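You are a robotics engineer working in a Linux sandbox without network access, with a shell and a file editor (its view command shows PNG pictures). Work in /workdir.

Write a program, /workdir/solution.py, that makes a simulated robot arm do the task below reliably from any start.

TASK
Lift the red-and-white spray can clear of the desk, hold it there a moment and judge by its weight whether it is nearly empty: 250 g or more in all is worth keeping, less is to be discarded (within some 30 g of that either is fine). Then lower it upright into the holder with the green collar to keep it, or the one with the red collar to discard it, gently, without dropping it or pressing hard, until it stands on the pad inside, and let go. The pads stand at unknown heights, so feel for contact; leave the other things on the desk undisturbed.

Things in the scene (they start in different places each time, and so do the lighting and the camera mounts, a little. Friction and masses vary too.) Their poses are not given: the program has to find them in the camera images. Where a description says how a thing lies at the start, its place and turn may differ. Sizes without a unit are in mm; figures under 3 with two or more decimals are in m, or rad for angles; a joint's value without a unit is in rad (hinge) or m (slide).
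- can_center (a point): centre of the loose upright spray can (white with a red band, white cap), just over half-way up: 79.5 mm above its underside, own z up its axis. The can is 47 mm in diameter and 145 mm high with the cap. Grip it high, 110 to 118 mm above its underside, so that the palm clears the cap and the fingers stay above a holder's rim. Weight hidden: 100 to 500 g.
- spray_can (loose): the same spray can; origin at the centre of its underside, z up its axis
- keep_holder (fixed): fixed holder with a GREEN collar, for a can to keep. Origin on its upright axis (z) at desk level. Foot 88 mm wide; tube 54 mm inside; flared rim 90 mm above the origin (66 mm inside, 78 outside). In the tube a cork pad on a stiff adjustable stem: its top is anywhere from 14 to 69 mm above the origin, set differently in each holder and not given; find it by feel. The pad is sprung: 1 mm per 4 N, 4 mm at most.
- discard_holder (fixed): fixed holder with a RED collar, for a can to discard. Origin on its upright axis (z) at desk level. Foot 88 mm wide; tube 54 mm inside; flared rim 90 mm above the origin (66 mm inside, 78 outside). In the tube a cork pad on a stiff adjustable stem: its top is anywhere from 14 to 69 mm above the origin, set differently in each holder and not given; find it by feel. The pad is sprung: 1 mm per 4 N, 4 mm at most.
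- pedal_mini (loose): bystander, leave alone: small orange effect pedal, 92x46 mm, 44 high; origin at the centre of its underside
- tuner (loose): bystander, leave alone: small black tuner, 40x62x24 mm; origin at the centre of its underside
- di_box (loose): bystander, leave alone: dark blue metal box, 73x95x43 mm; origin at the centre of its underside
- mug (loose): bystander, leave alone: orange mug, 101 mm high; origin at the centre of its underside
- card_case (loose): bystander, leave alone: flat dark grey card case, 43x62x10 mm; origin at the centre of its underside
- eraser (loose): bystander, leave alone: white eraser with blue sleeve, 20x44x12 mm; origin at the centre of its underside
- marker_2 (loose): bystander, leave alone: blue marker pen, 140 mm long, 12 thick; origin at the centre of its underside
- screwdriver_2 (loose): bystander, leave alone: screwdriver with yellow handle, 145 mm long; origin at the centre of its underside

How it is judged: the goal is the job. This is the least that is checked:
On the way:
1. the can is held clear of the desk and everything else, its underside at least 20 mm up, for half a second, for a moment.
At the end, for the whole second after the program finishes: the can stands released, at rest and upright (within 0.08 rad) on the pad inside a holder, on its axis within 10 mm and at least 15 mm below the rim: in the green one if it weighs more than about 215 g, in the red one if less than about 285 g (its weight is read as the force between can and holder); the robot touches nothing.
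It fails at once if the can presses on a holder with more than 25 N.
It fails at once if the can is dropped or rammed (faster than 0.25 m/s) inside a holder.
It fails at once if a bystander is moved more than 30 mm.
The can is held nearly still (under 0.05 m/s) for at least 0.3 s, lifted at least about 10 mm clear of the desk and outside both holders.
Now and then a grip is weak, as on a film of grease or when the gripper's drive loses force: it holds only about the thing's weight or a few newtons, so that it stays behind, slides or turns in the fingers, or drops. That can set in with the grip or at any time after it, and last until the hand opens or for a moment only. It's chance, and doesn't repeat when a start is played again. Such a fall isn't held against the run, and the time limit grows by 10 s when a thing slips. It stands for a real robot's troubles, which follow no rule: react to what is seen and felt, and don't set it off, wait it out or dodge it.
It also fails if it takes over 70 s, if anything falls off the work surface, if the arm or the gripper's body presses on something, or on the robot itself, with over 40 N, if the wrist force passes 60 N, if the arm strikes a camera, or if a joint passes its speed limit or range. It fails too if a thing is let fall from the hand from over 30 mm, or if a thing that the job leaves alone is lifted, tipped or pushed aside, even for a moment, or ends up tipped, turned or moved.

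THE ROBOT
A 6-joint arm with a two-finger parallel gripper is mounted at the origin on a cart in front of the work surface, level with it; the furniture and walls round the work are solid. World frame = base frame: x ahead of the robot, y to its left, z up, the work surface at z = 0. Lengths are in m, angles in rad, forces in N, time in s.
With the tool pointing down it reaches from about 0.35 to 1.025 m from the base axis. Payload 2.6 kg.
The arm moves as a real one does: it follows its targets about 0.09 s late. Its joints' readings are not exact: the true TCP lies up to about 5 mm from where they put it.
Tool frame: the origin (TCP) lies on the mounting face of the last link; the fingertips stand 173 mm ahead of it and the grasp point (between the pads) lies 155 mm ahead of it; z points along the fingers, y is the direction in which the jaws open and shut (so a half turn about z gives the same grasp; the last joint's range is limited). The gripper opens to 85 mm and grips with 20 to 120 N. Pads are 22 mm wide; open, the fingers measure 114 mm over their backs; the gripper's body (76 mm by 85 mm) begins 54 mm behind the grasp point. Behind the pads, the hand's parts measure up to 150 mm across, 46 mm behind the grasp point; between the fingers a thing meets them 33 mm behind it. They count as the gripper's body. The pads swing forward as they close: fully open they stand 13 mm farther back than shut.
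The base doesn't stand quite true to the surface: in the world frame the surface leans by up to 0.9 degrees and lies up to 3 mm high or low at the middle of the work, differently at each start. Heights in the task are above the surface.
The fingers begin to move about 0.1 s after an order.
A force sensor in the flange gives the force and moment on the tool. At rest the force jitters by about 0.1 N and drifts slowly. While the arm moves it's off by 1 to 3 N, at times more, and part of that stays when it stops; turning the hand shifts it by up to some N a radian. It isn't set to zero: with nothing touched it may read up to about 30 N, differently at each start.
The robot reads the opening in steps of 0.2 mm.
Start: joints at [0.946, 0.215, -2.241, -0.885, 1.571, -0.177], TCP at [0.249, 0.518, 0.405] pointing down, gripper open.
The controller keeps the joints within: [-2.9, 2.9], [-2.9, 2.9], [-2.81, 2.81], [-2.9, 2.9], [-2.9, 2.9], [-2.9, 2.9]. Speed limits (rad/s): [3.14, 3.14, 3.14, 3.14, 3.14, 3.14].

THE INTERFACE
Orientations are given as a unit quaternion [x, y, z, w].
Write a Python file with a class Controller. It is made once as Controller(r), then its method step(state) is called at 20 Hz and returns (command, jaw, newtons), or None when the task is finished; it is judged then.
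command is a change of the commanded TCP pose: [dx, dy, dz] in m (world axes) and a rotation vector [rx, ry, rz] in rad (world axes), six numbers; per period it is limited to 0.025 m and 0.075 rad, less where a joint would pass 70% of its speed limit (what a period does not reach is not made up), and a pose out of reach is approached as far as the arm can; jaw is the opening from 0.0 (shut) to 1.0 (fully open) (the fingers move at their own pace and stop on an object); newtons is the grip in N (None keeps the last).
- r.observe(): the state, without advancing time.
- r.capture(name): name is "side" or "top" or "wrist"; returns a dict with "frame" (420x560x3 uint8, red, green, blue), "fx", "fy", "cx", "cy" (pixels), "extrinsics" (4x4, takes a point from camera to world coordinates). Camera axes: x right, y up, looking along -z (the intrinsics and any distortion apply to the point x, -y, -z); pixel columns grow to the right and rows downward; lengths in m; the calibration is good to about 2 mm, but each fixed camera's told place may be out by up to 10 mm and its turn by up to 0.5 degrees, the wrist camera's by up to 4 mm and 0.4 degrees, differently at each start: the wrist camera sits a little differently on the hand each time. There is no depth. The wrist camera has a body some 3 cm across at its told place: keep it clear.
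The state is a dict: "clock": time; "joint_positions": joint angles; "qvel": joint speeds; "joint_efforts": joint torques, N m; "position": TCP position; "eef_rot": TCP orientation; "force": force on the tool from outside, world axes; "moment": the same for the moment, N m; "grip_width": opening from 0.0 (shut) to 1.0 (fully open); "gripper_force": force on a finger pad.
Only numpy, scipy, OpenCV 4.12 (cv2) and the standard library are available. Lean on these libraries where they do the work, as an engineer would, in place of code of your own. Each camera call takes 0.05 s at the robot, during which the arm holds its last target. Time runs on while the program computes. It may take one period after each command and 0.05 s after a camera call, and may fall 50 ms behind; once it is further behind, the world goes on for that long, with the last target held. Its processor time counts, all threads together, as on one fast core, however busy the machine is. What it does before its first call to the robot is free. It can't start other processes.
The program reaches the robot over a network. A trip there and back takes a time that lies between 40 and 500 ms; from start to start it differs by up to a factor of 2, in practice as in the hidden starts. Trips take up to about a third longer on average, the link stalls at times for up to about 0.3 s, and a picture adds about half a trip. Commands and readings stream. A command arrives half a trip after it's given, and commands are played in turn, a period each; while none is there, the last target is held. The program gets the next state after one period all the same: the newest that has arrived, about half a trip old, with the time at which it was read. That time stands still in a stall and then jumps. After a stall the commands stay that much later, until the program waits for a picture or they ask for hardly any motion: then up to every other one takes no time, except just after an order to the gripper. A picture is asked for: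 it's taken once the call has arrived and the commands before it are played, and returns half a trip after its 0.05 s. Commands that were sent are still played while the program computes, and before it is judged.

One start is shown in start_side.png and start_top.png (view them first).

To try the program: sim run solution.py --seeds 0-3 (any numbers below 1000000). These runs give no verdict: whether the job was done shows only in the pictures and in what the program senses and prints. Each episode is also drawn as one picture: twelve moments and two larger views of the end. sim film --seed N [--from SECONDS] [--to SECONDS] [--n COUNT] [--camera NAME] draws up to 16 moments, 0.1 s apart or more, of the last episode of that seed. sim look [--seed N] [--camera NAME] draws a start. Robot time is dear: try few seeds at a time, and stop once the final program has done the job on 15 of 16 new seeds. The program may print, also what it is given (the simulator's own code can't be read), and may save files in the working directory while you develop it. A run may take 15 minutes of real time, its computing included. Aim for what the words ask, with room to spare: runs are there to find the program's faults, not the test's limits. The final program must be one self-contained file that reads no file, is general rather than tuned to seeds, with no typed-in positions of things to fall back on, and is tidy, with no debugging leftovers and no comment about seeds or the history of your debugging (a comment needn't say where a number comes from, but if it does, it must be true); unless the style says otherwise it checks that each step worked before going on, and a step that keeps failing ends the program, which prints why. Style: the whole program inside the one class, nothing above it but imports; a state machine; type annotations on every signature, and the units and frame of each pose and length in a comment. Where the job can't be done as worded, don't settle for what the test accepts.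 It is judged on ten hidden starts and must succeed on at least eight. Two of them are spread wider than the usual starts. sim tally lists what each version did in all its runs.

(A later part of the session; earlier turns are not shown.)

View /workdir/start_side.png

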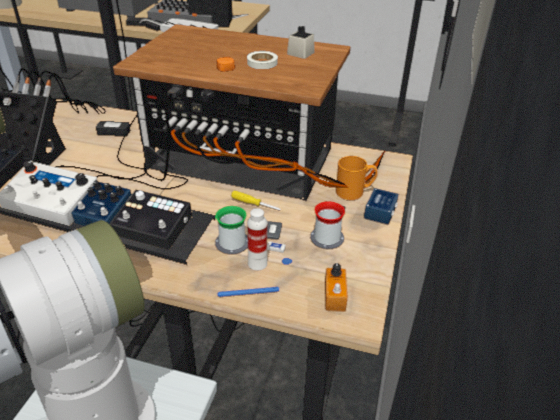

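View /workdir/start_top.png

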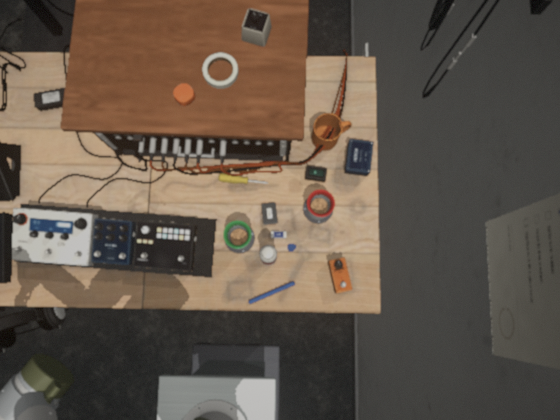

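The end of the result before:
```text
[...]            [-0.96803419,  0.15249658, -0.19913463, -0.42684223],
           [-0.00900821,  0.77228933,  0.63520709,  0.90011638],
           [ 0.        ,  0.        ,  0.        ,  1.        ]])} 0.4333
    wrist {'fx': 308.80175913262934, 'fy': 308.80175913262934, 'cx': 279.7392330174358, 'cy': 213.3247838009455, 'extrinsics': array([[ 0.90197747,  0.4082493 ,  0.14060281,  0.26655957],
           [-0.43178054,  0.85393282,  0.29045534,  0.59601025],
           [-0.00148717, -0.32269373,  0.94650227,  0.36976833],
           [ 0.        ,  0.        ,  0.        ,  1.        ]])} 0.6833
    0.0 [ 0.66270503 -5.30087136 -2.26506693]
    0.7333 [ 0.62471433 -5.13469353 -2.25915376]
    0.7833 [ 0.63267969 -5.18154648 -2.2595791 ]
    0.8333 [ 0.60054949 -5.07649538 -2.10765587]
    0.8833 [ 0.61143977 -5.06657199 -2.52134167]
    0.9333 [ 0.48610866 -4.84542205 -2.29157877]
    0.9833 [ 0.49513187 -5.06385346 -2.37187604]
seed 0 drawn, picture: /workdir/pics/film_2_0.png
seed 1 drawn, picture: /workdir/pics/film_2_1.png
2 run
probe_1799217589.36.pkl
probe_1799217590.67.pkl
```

```bash
cd /workdir; cat > a.py <<'E'
import pickle,glob,numpy as np,cv2
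from scipy.spatial.transform import Rotation as R
np.set_printoptions(precision=4,suppress=True)
for f in sorted(glob.glob('data/probe*')):
    d=pickle.load(open(f,'rb')); st=d['st']
    T=np.eye(4);T[:3,:3]=R.from_quat(st['eef_rot']).as_matrix();T[:3,3]=st['position']
    print(T);print(np.linalg.inv(T)@d['wrist']['extrinsics'])
def ray(c,u,v):
    E=c['extrinsics'];return E[:3,3],E[:3,:3]@np.array([(u-c['cx'])/c['fx'],-(v-c['cy'])/c['fy'],-1])
def bp(c,u,v,z):
    o,d=ray(c,u,v);return o+d*(z-o[2])/d[2]
def tri(a,b):
    A=np.zeros((3,3));B=np.zeros(3)
    for o,d in(a,b):
        d=d/np.linalg.norm(d);P=np.eye(3)-np.outer(d,d);A+=P;B+=P@o
    return np.linalg.solve(A,B)
d=pickle.load(open(sorted(glob.glob('data/probe*'))[0],'rb'))
t,s=d['top'],d['side']
print('desk',bp(t,380,312,0),bp(t,376,57,0))
print('shelf',tri(ray(t,303,138),ray(s,322,92)),tri(ray(t,63,127),ray(s,120,68)))
print(bp(t,238,235,.09),bp(t,320,203,.09),bp(t,268,255,.145))
print('wall',bp(t,356,330,-.75))
cv2.imwrite('m1.png',np.hstack([cv2.resize(t['frame'][130:330,180:400,::-1],None,fx=4,fy=4,interpolation=cv2.INTER_CUBIC),cv2.resize(s['frame'][130:330,190:410,::-1],None,fx=4,fy=4,interpolation=cv2.INTER_CUBIC)]))
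E
python3 a.py
```

View /workdir/m1.png

View /workdir/pics/film_2_0.png

```text
[[ 0.4328  0.9015 -0.0061  0.2475]
 [ 0.9014 -0.4328 -0.0084  0.5164]
 [-0.0102 -0.0019 -0.9999  0.4009]
 [ 0.      0.      0.      1.    ]]
[[ 0.0012  0.9498  0.313   0.0803]
 [ 1.     -0.001  -0.0007 -0.0172]
 [-0.0004  0.313  -0.9498  0.0303]
 [ 0.      0.      0.      1.    ]]
[[ 0.4329  0.9014 -0.0028  0.2487]
 [ 0.9014 -0.4329 -0.0039  0.518 ]
 [-0.0047 -0.0009 -1.      0.4035]
 [ 0.      0.      0.      1.    ]]
[[ 0.0012  0.9498  0.3128  0.0804]
 [ 1.     -0.001  -0.0008 -0.0172]
 [-0.0004  0.3128 -0.9498  0.0302]
 [ 0.      0.      0.      1.    ]]
desk [ 0.2952 -0.4379  0.    ] [ 1.0431 -0.4628  0.    ]
shelf [ 0.7122 -0.2299  0.3191] [0.7524 0.3131 0.3078]
[ 0.5104 -0.05    0.09  ] [ 0.5922 -0.2707  0.09  ] [ 0.4539 -0.1286  0.145 ]
wall [ 0.1591 -0.5016 -0.75  ]
```

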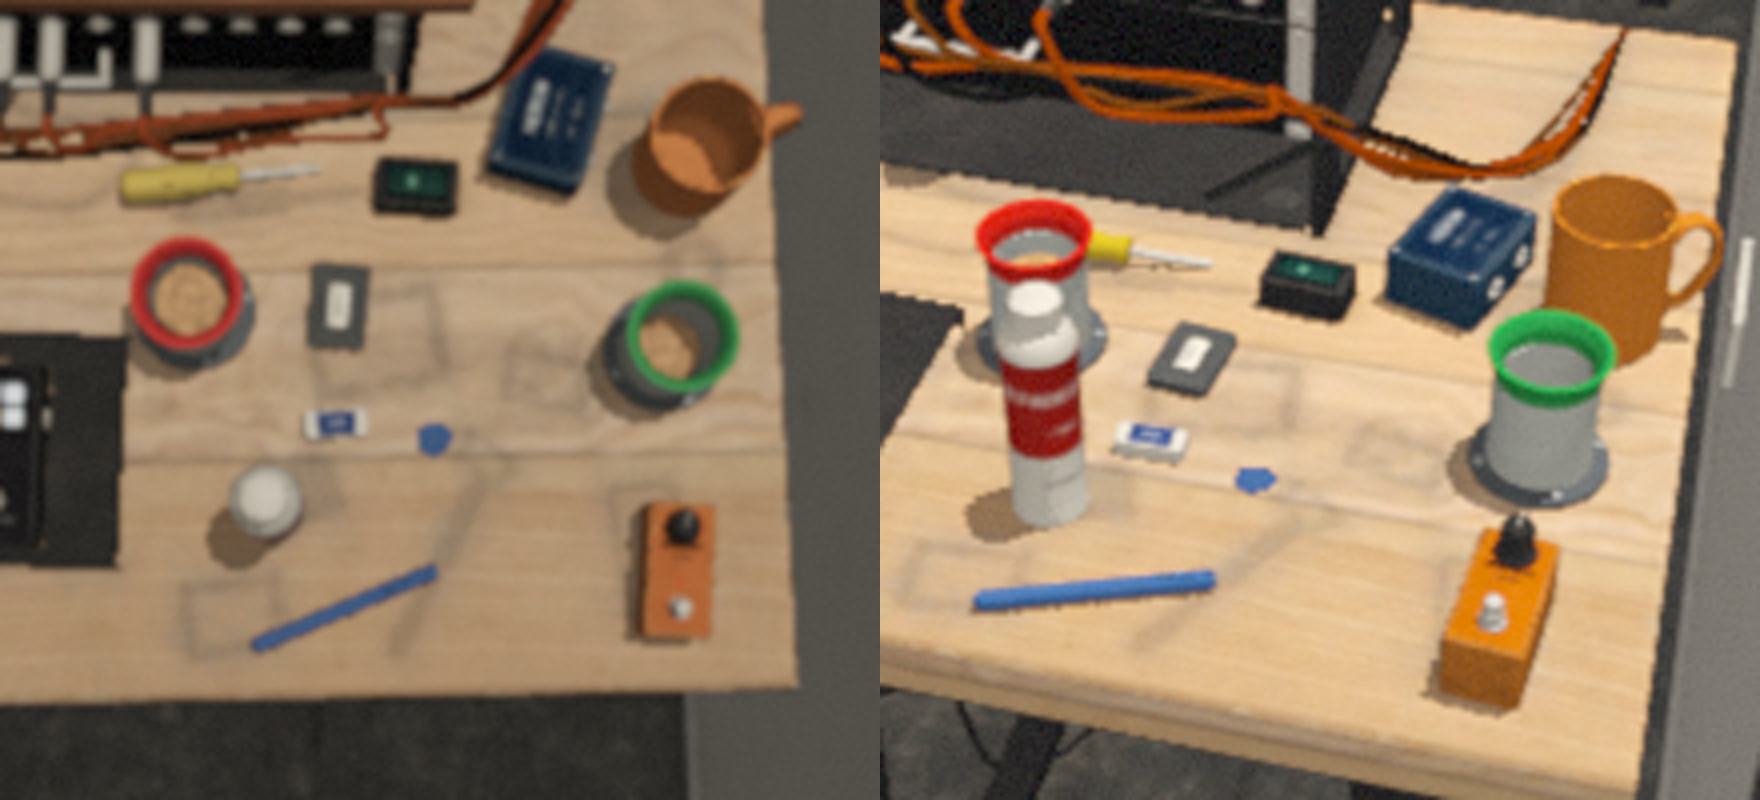

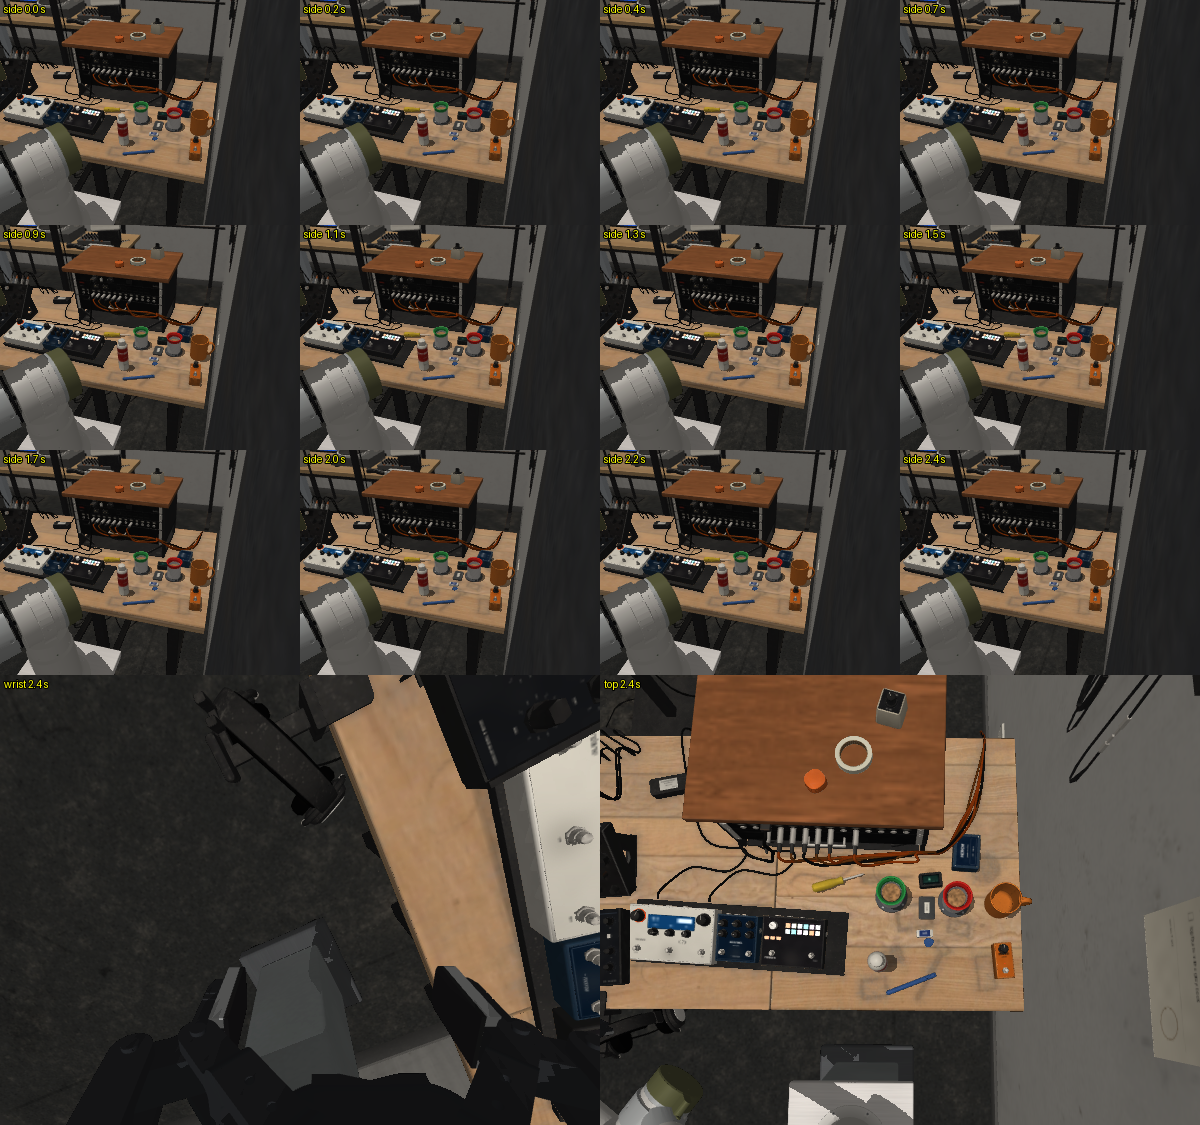

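```bash
cd /workdir; cat > probe2.py <<'E'
import numpy as np, pickle, time, cv2
from scipy.spatial.transform import Rotation as R
def bp(c,u,v,z):
    E=c['extrinsics'];o=E[:3,3];d=E[:3,:3]@np.array([(u-c['cx'])/c['fx'],-(v-c['cy'])/c['fy'],-1]);return o+d*(z-o[2])/d[2]
class Controller:
    def __init__(s,r):
        s.r=r; s.g=s.main(); s.log=[]; s.pics=[]; s.jaw=1.; s.N=60; s.tag=''
    def step(s,st):
        s.st=st
        c=next(s.g,None)
        s.log.append(dict(st,tag=s.tag,cmd=s.p.copy()))
        if c is None:
            pickle.dump((s.log,s.pics),open(f'/workdir/data/p2.pkl','wb')); return None
        return c,s.jaw,s.N
    def wait(s,t):
        for _ in range(int(t*20)): yield np.zeros(6)
    def move(s,p,yaw=None,v=.25):
        p=np.array(p,float);p0=s.p.copy();R0=s.R
        R1=R0 if yaw is None else R.from_euler('z',yaw)*R.from_euler('x',np.pi)
        w=(R1*R0.inv()).as_rotvec()
        n=int(max(np.linalg.norm(p-p0)/v*1.5,np.linalg.norm(w)/.9*1.5,.4)*20)
        for i in range(1,n+1):
            f=lambda a:a*a*(3-2*a)
            d=f(i/n)-f((i-1)/n); s.p=s.p+d*(p-p0)
            yield np.r_[d*(p-p0),d*w]
        s.R=R1
    def snap(s,n,c='wrist'):
        d=s.r.capture(c); s.pics.append((n,d,s.r.observe())); return d
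    def main(s):
        s.p=s.st['position'].copy(); s.R=R.from_quat(s.st['eef_rot'])
        t=s.snap('top','top'); s.snap('side','side'); s.snap('w0')
        can=bp(t,277,286,.145); G=bp(t,291,217,.09)
        d=pickle.load(open('/workdir/data/probe_1799217590.67.pkl','rb'))
        f=t['frame'].astype(float); m=((f[...,1]>1.4*f[...,0])&(f[...,1]>1.3*f[...,2])&(f[...,1]>60)); v,u=np.nonzero(m); G=bp(t,np.median(u),np.median(v),.09)
        can=bp(t,*CAN,.145); print(can,G)
        yaw=1.95
        yield from s.move([.42,0,.45],yaw,.35)
        for z in(.45,.38,.335):
            yield from s.move([can[0],can[1],z]); yield from s.wait(.6); s.snap(f'can{z}')
        s.snap('s','side')
        for k,(dz,v) in enumerate([(.03,.05),(-.03,.05),(.03,.05),(-.03,.05),(.03,.015),(-.03,.015),(.003,.01),(-.003,.01),(.06,.2),(-.06,.2)]):
            s.tag=f'm{k}'; yield from s.move(s.p+[0,0,dz],v=v); s.tag=f'r{k}'; yield from s.wait(1.5)
        s.tag='x'
        yield from s.move(s.p+[0,0,.05])
        for z in(.385,.33):
            yield from s.move([G[0],G[1],z]); yield from s.wait(.6); s.snap(f'G{z}')
        s.snap('s','side'); s.snap('t','top')
        s.tag='jaw'; s.jaw=.55; yield from s.wait(1.5); s.snap('jaw')
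CAN=(0,0)
E
python3 - <<'E'
import pickle,cv2
d=pickle.load(open('/workdir/data/probe_1799217590.67.pkl','rb'))
cv2.imwrite('/workdir/m1.png',d['top']['frame'][...,::-1])
E
```

View /workdir/m1.png

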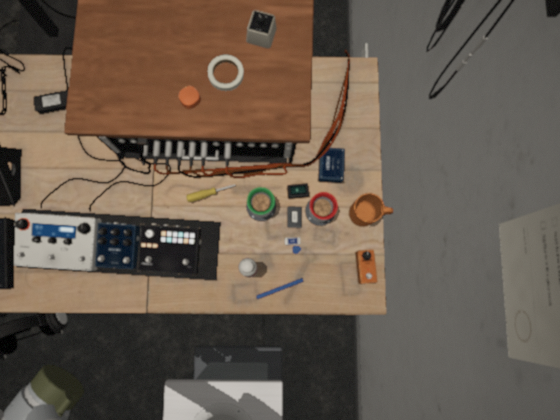

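```bash
cd /workdir; sed -i 's/^CAN=.*/CAN=(247,267)/' probe2.py; sim run probe2.py --seeds 0; cat > a.py <<'E'
import pickle,numpy as np,cv2
np.set_printoptions(precision=3,suppress=True,linewidth=200)
log,pics=pickle.load(open('data/p2.pkl','rb'))
I=[p[1]['frame'][...,::-1] for p in pics[3:]]
cv2.imwrite('m1.png',np.vstack([np.hstack(I[i:i+3]) for i in (0,3,6)]))
import itertools
for t,g in itertools.groupby(log,lambda l:l['tag']):
    g=list(g);F=np.array([l['force'] for l in g])
    print(t,round(g[-1]['clock'],2),F[-15:].mean(0),F[-15:].std(0),(g[-1]['position']-g[-1]['cmd'])*1e3,g[-1]['joint_positions'])
W,H=1700,900;im=np.full((H,W,3),255,np.uint8)
t=np.array([l['clock'] for l in log]);F=np.array([l['force'] for l in log]);F-=F[0];z=np.array([l['position'][2] for l in log])
for k,c in enumerate([(0,0,255),(0,160,0),(255,0,0)]):cv2.polylines(im,[np.c_[t/t[-1]*W,H/2-F[:,k]*80].astype(np.int32)],0,c)
cv2.polylines(im,[np.c_[t/t[-1]*W,H-(z-.3)*1500].astype(np.int32)],0,(0,0,0))
for k in range(-5,6):cv2.line(im,(0,H//2+80*k),(W,H//2+80*k),(220,220,220))
cv2.imwrite('m2.png',im)
print([round(l['grip_width'],2) for l in log[-30:]])
E
python3 a.py
```

View /workdir/m1.png

View /workdir/m2.png

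```text
seed 0: ran (40.45 s)
  peaks (forces smoothed over 0.04 s; joint_speed as a share of its limit): {'wrist_N': 3.13, 'joint_speed': 0.45}
  printed:
    [ 0.45725847 -0.06702022  0.145     ] [ 0.64085696 -0.10091119  0.09      ]
seed 0 drawn, picture: /workdir/pics/film_3_0.png
1 run
 6.41 [-1.969  4.293 -8.695] [0.182 0.342 0.927] [0.535 0.12  2.685] [-0.367  0.228 -2.597 -1.255  1.575 -2.317]
m0 7.78 [-2.118  4.504 -9.264] [0.353 0.23  0.413] [-0.085  0.396 -4.734] [-0.367  0.135 -2.575 -1.137  1.575 -2.317]
r0 9.28 [-2.222  4.081 -8.977] [0.171 0.16  0.172] [0.31  0.226 1.385] [-0.367  0.113 -2.566 -1.106  1.575 -2.317]
m1 10.18 [-2.169  4.259 -8.758] [0.382 0.419 0.413] [0.52  0.134 7.036] [-0.367  0.207 -2.591 -1.224  1.575 -2.317]
r1 11.68 [-2.471  4.187 -8.792] [0.192 0.166 0.21 ] [0.102 0.311 0.968] [-0.367  0.231 -2.598 -1.255  1.575 -2.317]
m2 12.57 [-2.285  4.423 -9.13 ] [0.309 0.362 0.388] [-0.087  0.397 -4.668] [-0.367  0.135 -2.575 -1.137  1.575 -2.317]
r2 14.07 [-2.357  4.232 -8.931] [0.228 0.099 0.156] [0.313 0.226 1.393] [-0.367  0.113 -2.566 -1.106  1.575 -2.317]
m3 14.97 [-2.212  4.216 -8.685] [0.286 0.3   0.402] [0.519 0.134 7.033] [-0.367  0.207 -2.591 -1.224  1.575 -2.317]
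r3 16.48 [-2.381  4.312 -8.681] [0.176 0.222 0.21 ] [0.101 0.311 0.968] [-0.367  0.231 -2.598 -1.255  1.575 -2.317]
m4 19.48 [-2.117  4.204 -9.341] [0.254 0.365 0.257] [0.205 0.27  0.573] [-0.367  0.115 -2.567 -1.109  1.575 -2.317]
r4 20.98 [-1.855  4.593 -8.978] [0.127 0.18  0.13 ] [0.212 0.264 1.173] [-0.367  0.113 -2.567 -1.106  1.575 -2.317]
m5 23.98 [-2.173  4.224 -8.527] [0.257 0.315 0.322] [0.247 0.252 1.817] [-0.367  0.228 -2.597 -1.252  1.575 -2.317]
r5 25.48 [-1.959  4.153 -8.811] [0.128 0.141 0.13 ] [0.24  0.257 1.222] [-0.367  0.231 -2.598 -1.255  1.575 -2.317]
m6 25.93 [-1.983  4.128 -8.642] [0.123 0.18  0.266] [ 0.237  0.255 -1.792] [-0.367  0.231 -2.598 -1.255  1.575 -2.317]
r6 27.43 [-2.399  3.951 -9.125] [0.188 0.149 0.128] [0.223 0.263 1.197] [-0.367  0.218 -2.595 -1.24   1.575 -2.317]
m7 27.88 [-2.355  3.978 -9.237] [0.146 0.13  0.097] [0.227 0.265 4.208] [-0.367  0.218 -2.595 -1.24   1.575 -2.317]
r7 29.38 [-1.77   4.48  -8.731] [0.181 0.204 0.154] [0.23  0.261 1.202] [-0.367  0.231 -2.598 -1.255  1.575 -2.317]
m8 29.82 [-1.963  4.727 -9.418] [0.773 0.536 0.933] [ -2.008   0.999 -42.05 ] [-0.367  0.148 -2.581 -1.142  1.575 -2.317]
r8 31.32 [-2.079  4.271 -8.649] [0.157 0.156 0.194] [0.26  0.534 1.194] [-0.366  0.009 -2.528 -0.963  1.575 -2.317]
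m9 31.77 [-2.083  4.324 -8.027] [0.728 0.312 0.924] [ 2.498 -0.212 44.479] [-0.366  0.08  -2.551 -1.071  1.575 -2.317]
r9 33.27 [-2.14   4.004 -8.346] [0.207 0.117 0.24 ] [0.237 0.314 1.199] [-0.367  0.231 -2.598 -1.255  1.575 -2.317]
x 36.61 [-2.387  4.222 -8.704] [0.615 0.385 1.605] [0.66  0.271 2.949] [-0.313  0.494 -2.095 -1.019  1.575 -2.263]
jaw 38.86 [-1.815  3.96  -8.457] [0.145 0.211 0.122] [0.255 0.43  1.209] [-0.313  0.497 -2.096 -1.019  1.575 -2.263]
[1.0, 1.0, 1.0, 1.0, 0.97, 0.9, 0.82, 0.73, 0.65, 0.56, 0.55, 0.55, 0.55, 0.55, 0.55, 0.55, 0.55, 0.55, 0.55, 0.55, 0.55, 0.55, 0.55, 0.55, 0.55, 0.55, 0.55, 0.55, 0.55, 0.55]
```

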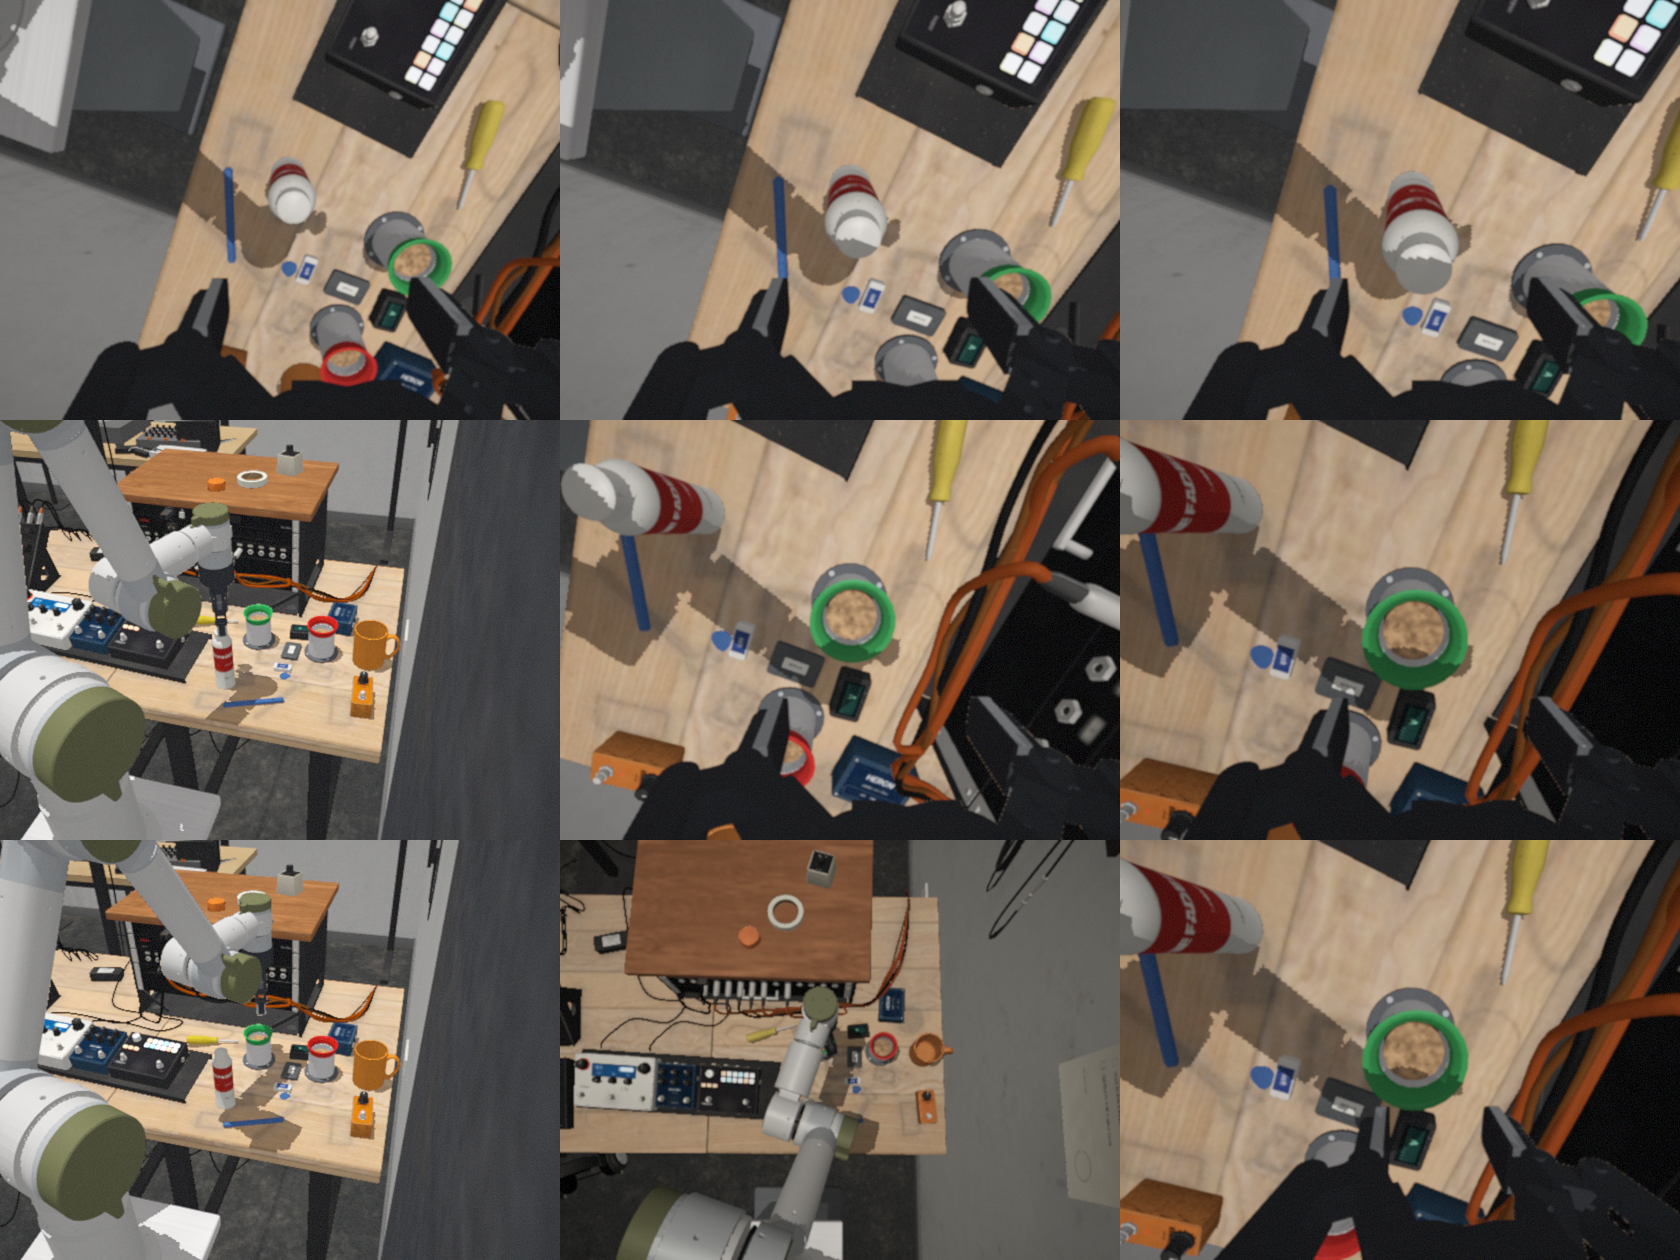

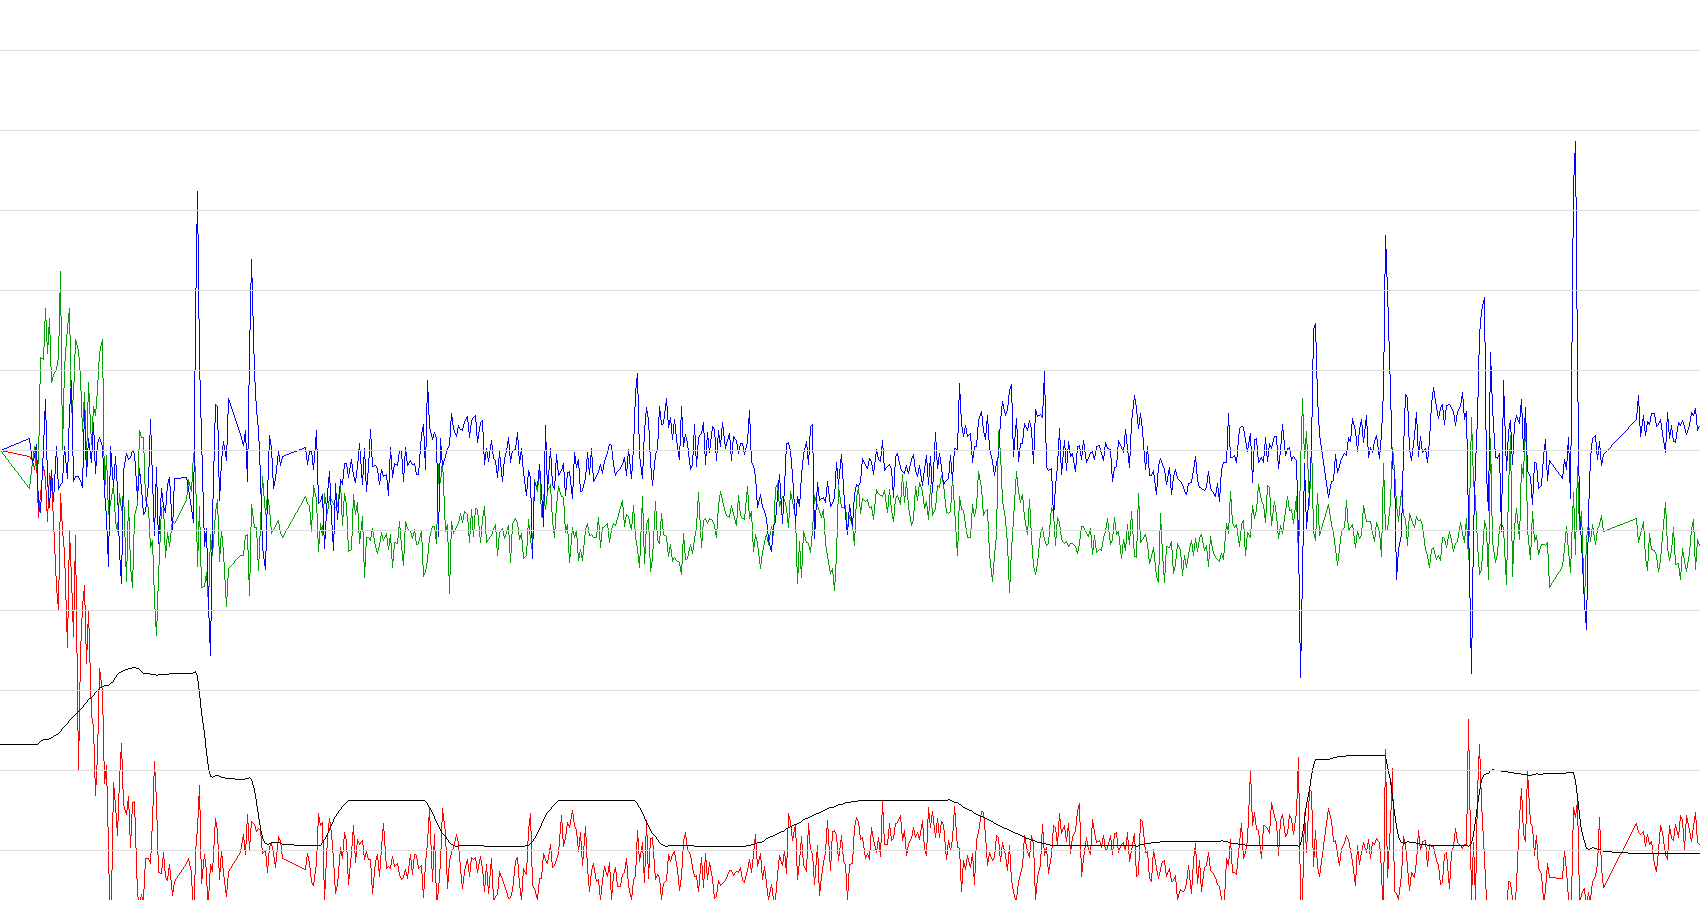

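```bash
cd /workdir; cat > b.py <<'E'
import pickle,numpy as np,cv2
log,pics=pickle.load(open('data/p2.pkl','rb'))
def crop(i,x,y,w,h,k): return cv2.resize(pics[i][1]['frame'][y:y+h,x:x+w,::-1],None,fx=k,fy=k,interpolation=cv2.INTER_CUBIC)
a=np.hstack([crop(5,230,160,140,140,4),crop(7,0,20,180,140,4),crop(8,225,140,140,140,4)])
b=np.hstack([crop(1,190,60,230,140,4),crop(0,200,100,230,140,4)])
cv2.imwrite('m1.png',np.vstack([a,b]))
for i,(x,y) in [(5,(298,192)),(5,(280,220)),(7,(100,80)),(4,(350,370)),(3,(350,380)),(7,(60,340)),(7,(380,200)),(8,(295,260)),(8,(295,175)),(5,(200,250))]: print(pics[i][1]['frame'][y,x])
E
python3 b.py
```

View /workdir/m1.png

```text
[105  32  29]
[162 161 155]
[96 66 62]
[132 130 130]
[140  33  32]
[186 117  60]
[147 119  95]
[28 77 40]
[ 52 131  71]
[188 160 129]
```

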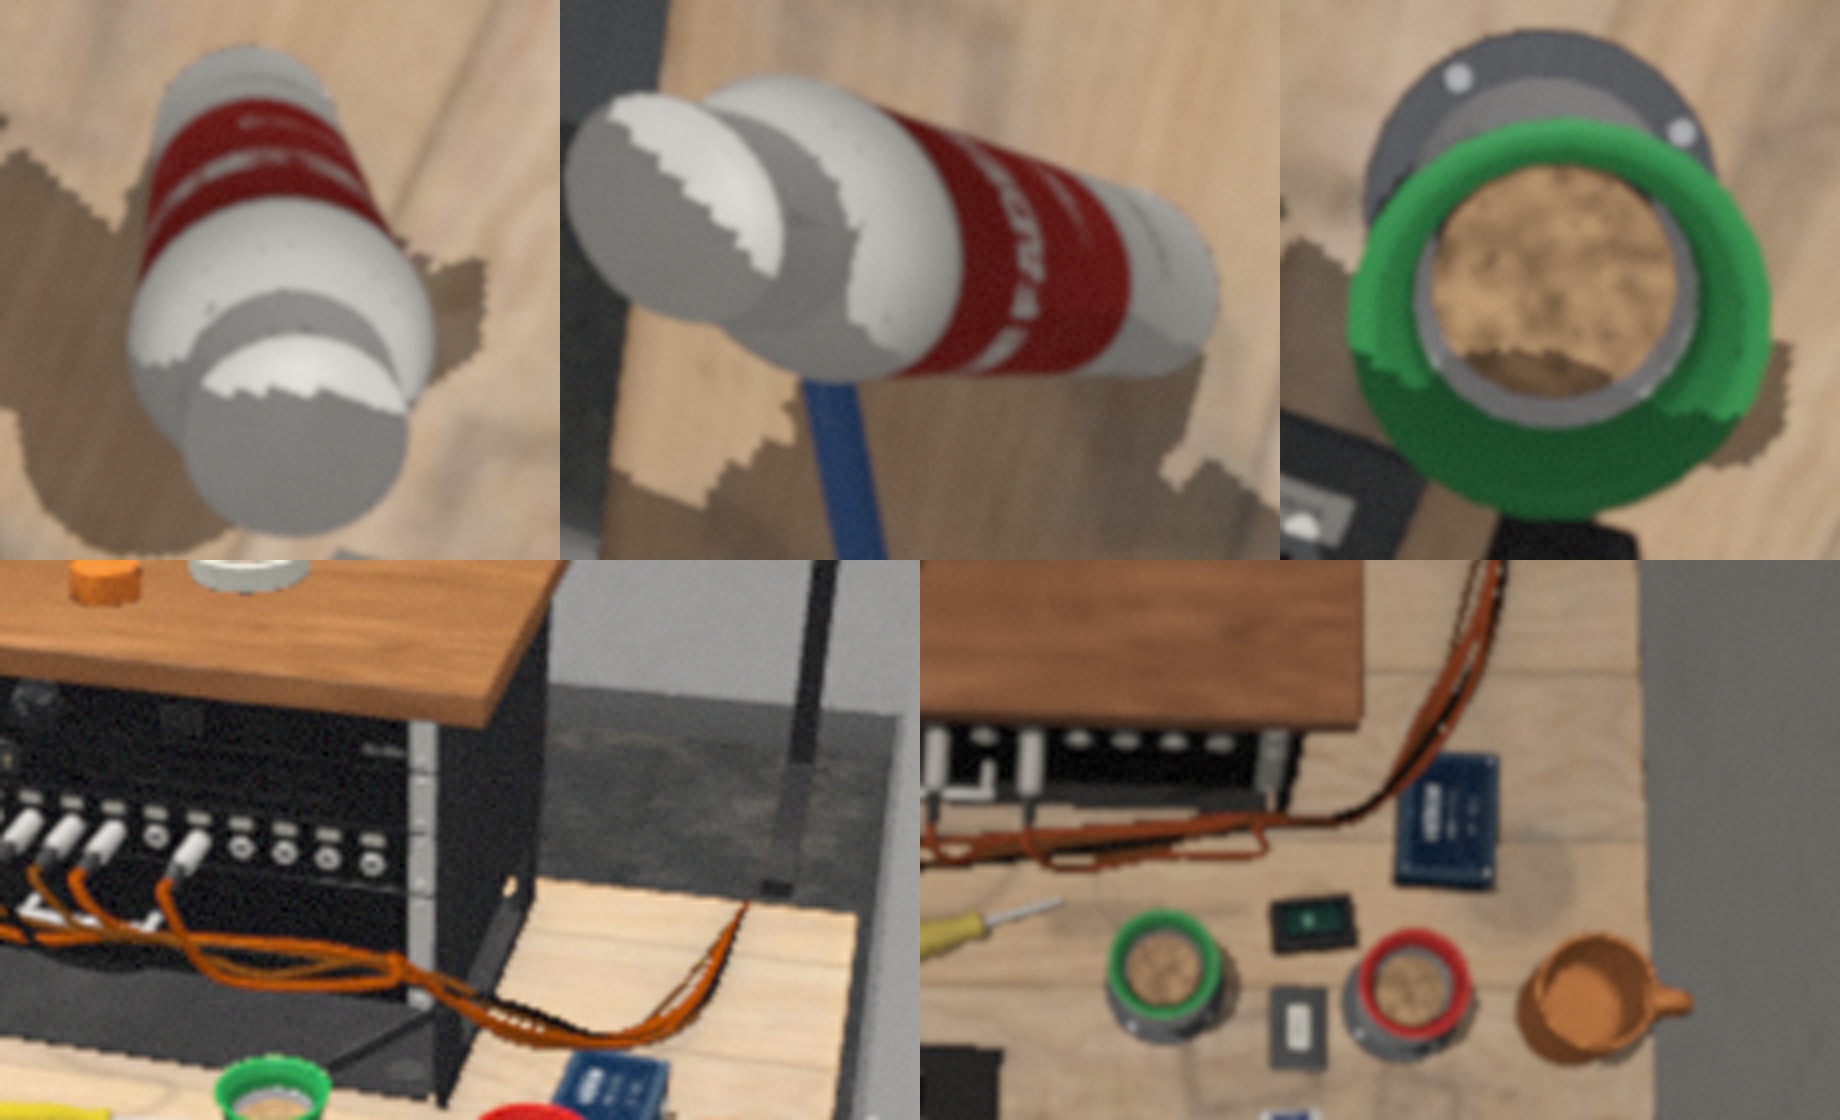

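```bash
cd /workdir; cat > c.py <<'E'
import pickle,numpy as np,cv2
from scipy.optimize import least_squares
from scipy.ndimage import map_coordinates
np.set_printoptions(precision=4,suppress=True,linewidth=200)
log,pics=pickle.load(open('data/p2.pkl','rb'))
def proj(c,P):
    E=c['extrinsics'];q=(P-E[:3,3])@E[:3,:3];return np.stack([c['cx']+c['fx']*q[...,0]/-q[...,2],c['cy']+c['fy']*q[...,1]/q[...,2]],-1)
def ray(c,u,v):
    E=c['extrinsics'];return E[:3,3],E[:3,:3]@np.array([(u-c['cx'])/c['fx'],-(v-c['cy'])/c['fy'],-1])
def tri(a,b):
    A=np.zeros((3,3));B=np.zeros(3)
    for o,d in(a,b):
        d=d/np.linalg.norm(d);P=np.eye(3)-np.outer(d,d);A+=P;B+=P@o
    return np.linalg.solve(A,B)
t,s=pics[0][1],pics[1][1]
print('shelf',tri(ray(t,200+440/4,100+160/4),ray(s,190+485/4,60+138/4)))
def red(f):
    r,g,b=np.moveaxis(f.astype(float),-1,0);return np.clip(np.minimum(r-g,r-2*g+b),0,None)
def green(f):
    r,g,b=np.moveaxis(f.astype(float),-1,0);return np.clip(g-np.maximum(r,b),0,None)
def white(f):
    r,g,b=np.moveaxis(f.astype(float),-1,0);return -(r-b)/(r+b+10)*200
def circ(x,y,z,r,a): return np.c_[x+r*np.cos(a),y+r*np.sin(a),z+0*a]
def arcs(c,p):
    x,y,lo,hi,r,z0,zc,rc=p;o=c['extrinsics'][:3,3];a0=np.arctan2(o[1]-y,o[0]-x);h=np.arccos(r/np.hypot(o[0]-x,o[1]-y))
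    a=a0+np.linspace(-.9,.9,30)*h;zs=np.linspace(lo+.003,hi-.003,20)
    L=[circ(x,y,lo,r,a),circ(x,y,hi,r,a),circ(x,y,zs,r,a0+h+0*zs),circ(x,y,zs,r,a0-h+0*zs)]
    I=[L[0]+[0,0,.001],L[1]-[0,0,.001],circ(x,y,zs,r*.9,a0+h+0*zs),circ(x,y,zs,r*.9,a0-h+0*zs)]
    b=a0+np.pi+np.linspace(-1.2,1.2,30)
    L+=[circ(x,y,z0,r,a),circ(x,y,zc,rc,b)];I+=[circ(x,y,z0+.001,r,a),circ(x,y,zc,rc*.9,b)]
    return L,I,[red]*4+[white]*2
def ring(c,p):
    a=np.linspace(0,2*np.pi,80);return [circ(*p[:3],p[3],a)],[circ(*p[:3],p[3]*.9,a)],[green]
def fit(cams,model,p,free=None):
    p=np.array(p,float);free=list(range(len(p))) if free is None else free
    for w in(8,6,4,3,2):
        D=[]
        for c in cams:
            for L,I,F in zip(*model(c,p)):
                u=proj(c,L);tg=np.gradient(u,axis=0);n=tg[:,::-1]*[1,-1];n/=np.linalg.norm(n,axis=1)[:,None];n*=np.sign(((u-proj(c,I))*n).sum(1))[:,None]
                k=np.arange(-w,w+.1,.125);q=u[:,None]+k[:,None]*n[:,None]
                v=map_coordinates(cv2.GaussianBlur(F(c['frame']),(0,0),.7),[q[...,1],q[...,0]],order=3);g=-np.gradient(v,.125,axis=1);j=g.argmax(1)
                D.append((u+k[j,None]*n,n,g.max(1)>4))
        def res(x):
            pp=p.copy();pp[free]=x
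            Ls=[proj(c,L) for c in cams for L in model(c,pp)[0]]
            return np.concatenate([((u-e)*n).sum(1)*ok for u,(e,n,ok) in zip(Ls,D)])
        o=least_squares(res,p[free],loss='cauchy',f_scale=.7,x_scale=.001);p[free]=o.x
    print(p,np.median(abs(o.fun)));return p
C=[pics[i][1] for i in(3,4,5,7)]
p=fit(C[:3],arcs,[.452,-.062,.045,.105,.0235,0,.145,.017])
p=fit(C,arcs,p)
q=fit(C,arcs,[*p[:4],.0235,*p[5:]],[0,1,2,3,5,6,7])
for c in C: fit([c],arcs,q,[0,1,2,3,5,6])
G=[pics[i][1] for i in(3,7,8)]
g=fit(G,ring,[.638,-.097,.09,.039])
for c in G: fit([c],ring,[*g[:3],.039],[0,1,2])
O=[]
for c in C:
    im=cv2.resize(c['frame'][...,::-1],None,fx=2,fy=2)
    for L in arcs(c,p)[0]+ring(c,g)[0]:
        for u in proj(c,L): cv2.circle(im,tuple((u*2+.5).round().astype(int)),1,(255,255,0),-1)
    O.append(im[:700,:900])
cv2.imwrite('m1.png',np.vstack([np.hstack(O[:2]),np.hstack(O[2:])]))
E
python3 c.py
```

View /workdir/m1.png

```text
shelf [ 0.7372 -0.2141  0.313 ]
[ 0.4526 -0.0676  0.0554  0.0922  0.0229 -0.0093  0.1554  0.0169] 0.25404880527232093
[ 0.4517 -0.0659  0.0599  0.0968  0.0222 -0.0006  0.157   0.0177] 0.35852849311851215
[ 0.4522 -0.0665  0.0641  0.1004  0.0235  0.0039  0.1568  0.0172] 0.4523245488454847
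[ 0.4529 -0.069   0.0528  0.1154  0.0235 -0.0151  0.1521  0.0172] 0.12813591481557013
[ 0.4535 -0.0692  0.0488  0.1152  0.0235 -0.0177  0.1501  0.0172] 0.13289802125532996
[ 0.4539 -0.0694  0.0483  0.0872  0.0235 -0.0175  0.1519  0.0172] 0.2454940467675277
[ 0.4453 -0.0666  0.0457  0.0853  0.0235 -0.0133  0.1483  0.0172] 0.23647310905478747
[ 0.6339 -0.0986  0.0872  0.0387] 0.36771101870278045
[ 0.6386 -0.1026  0.0808  0.039 ] 0.2619808120285556
[ 0.634  -0.0992  0.0846  0.039 ] 0.2409535613057721
[ 0.6342 -0.0988  0.0869  0.039 ] 0.2545700723204041
```

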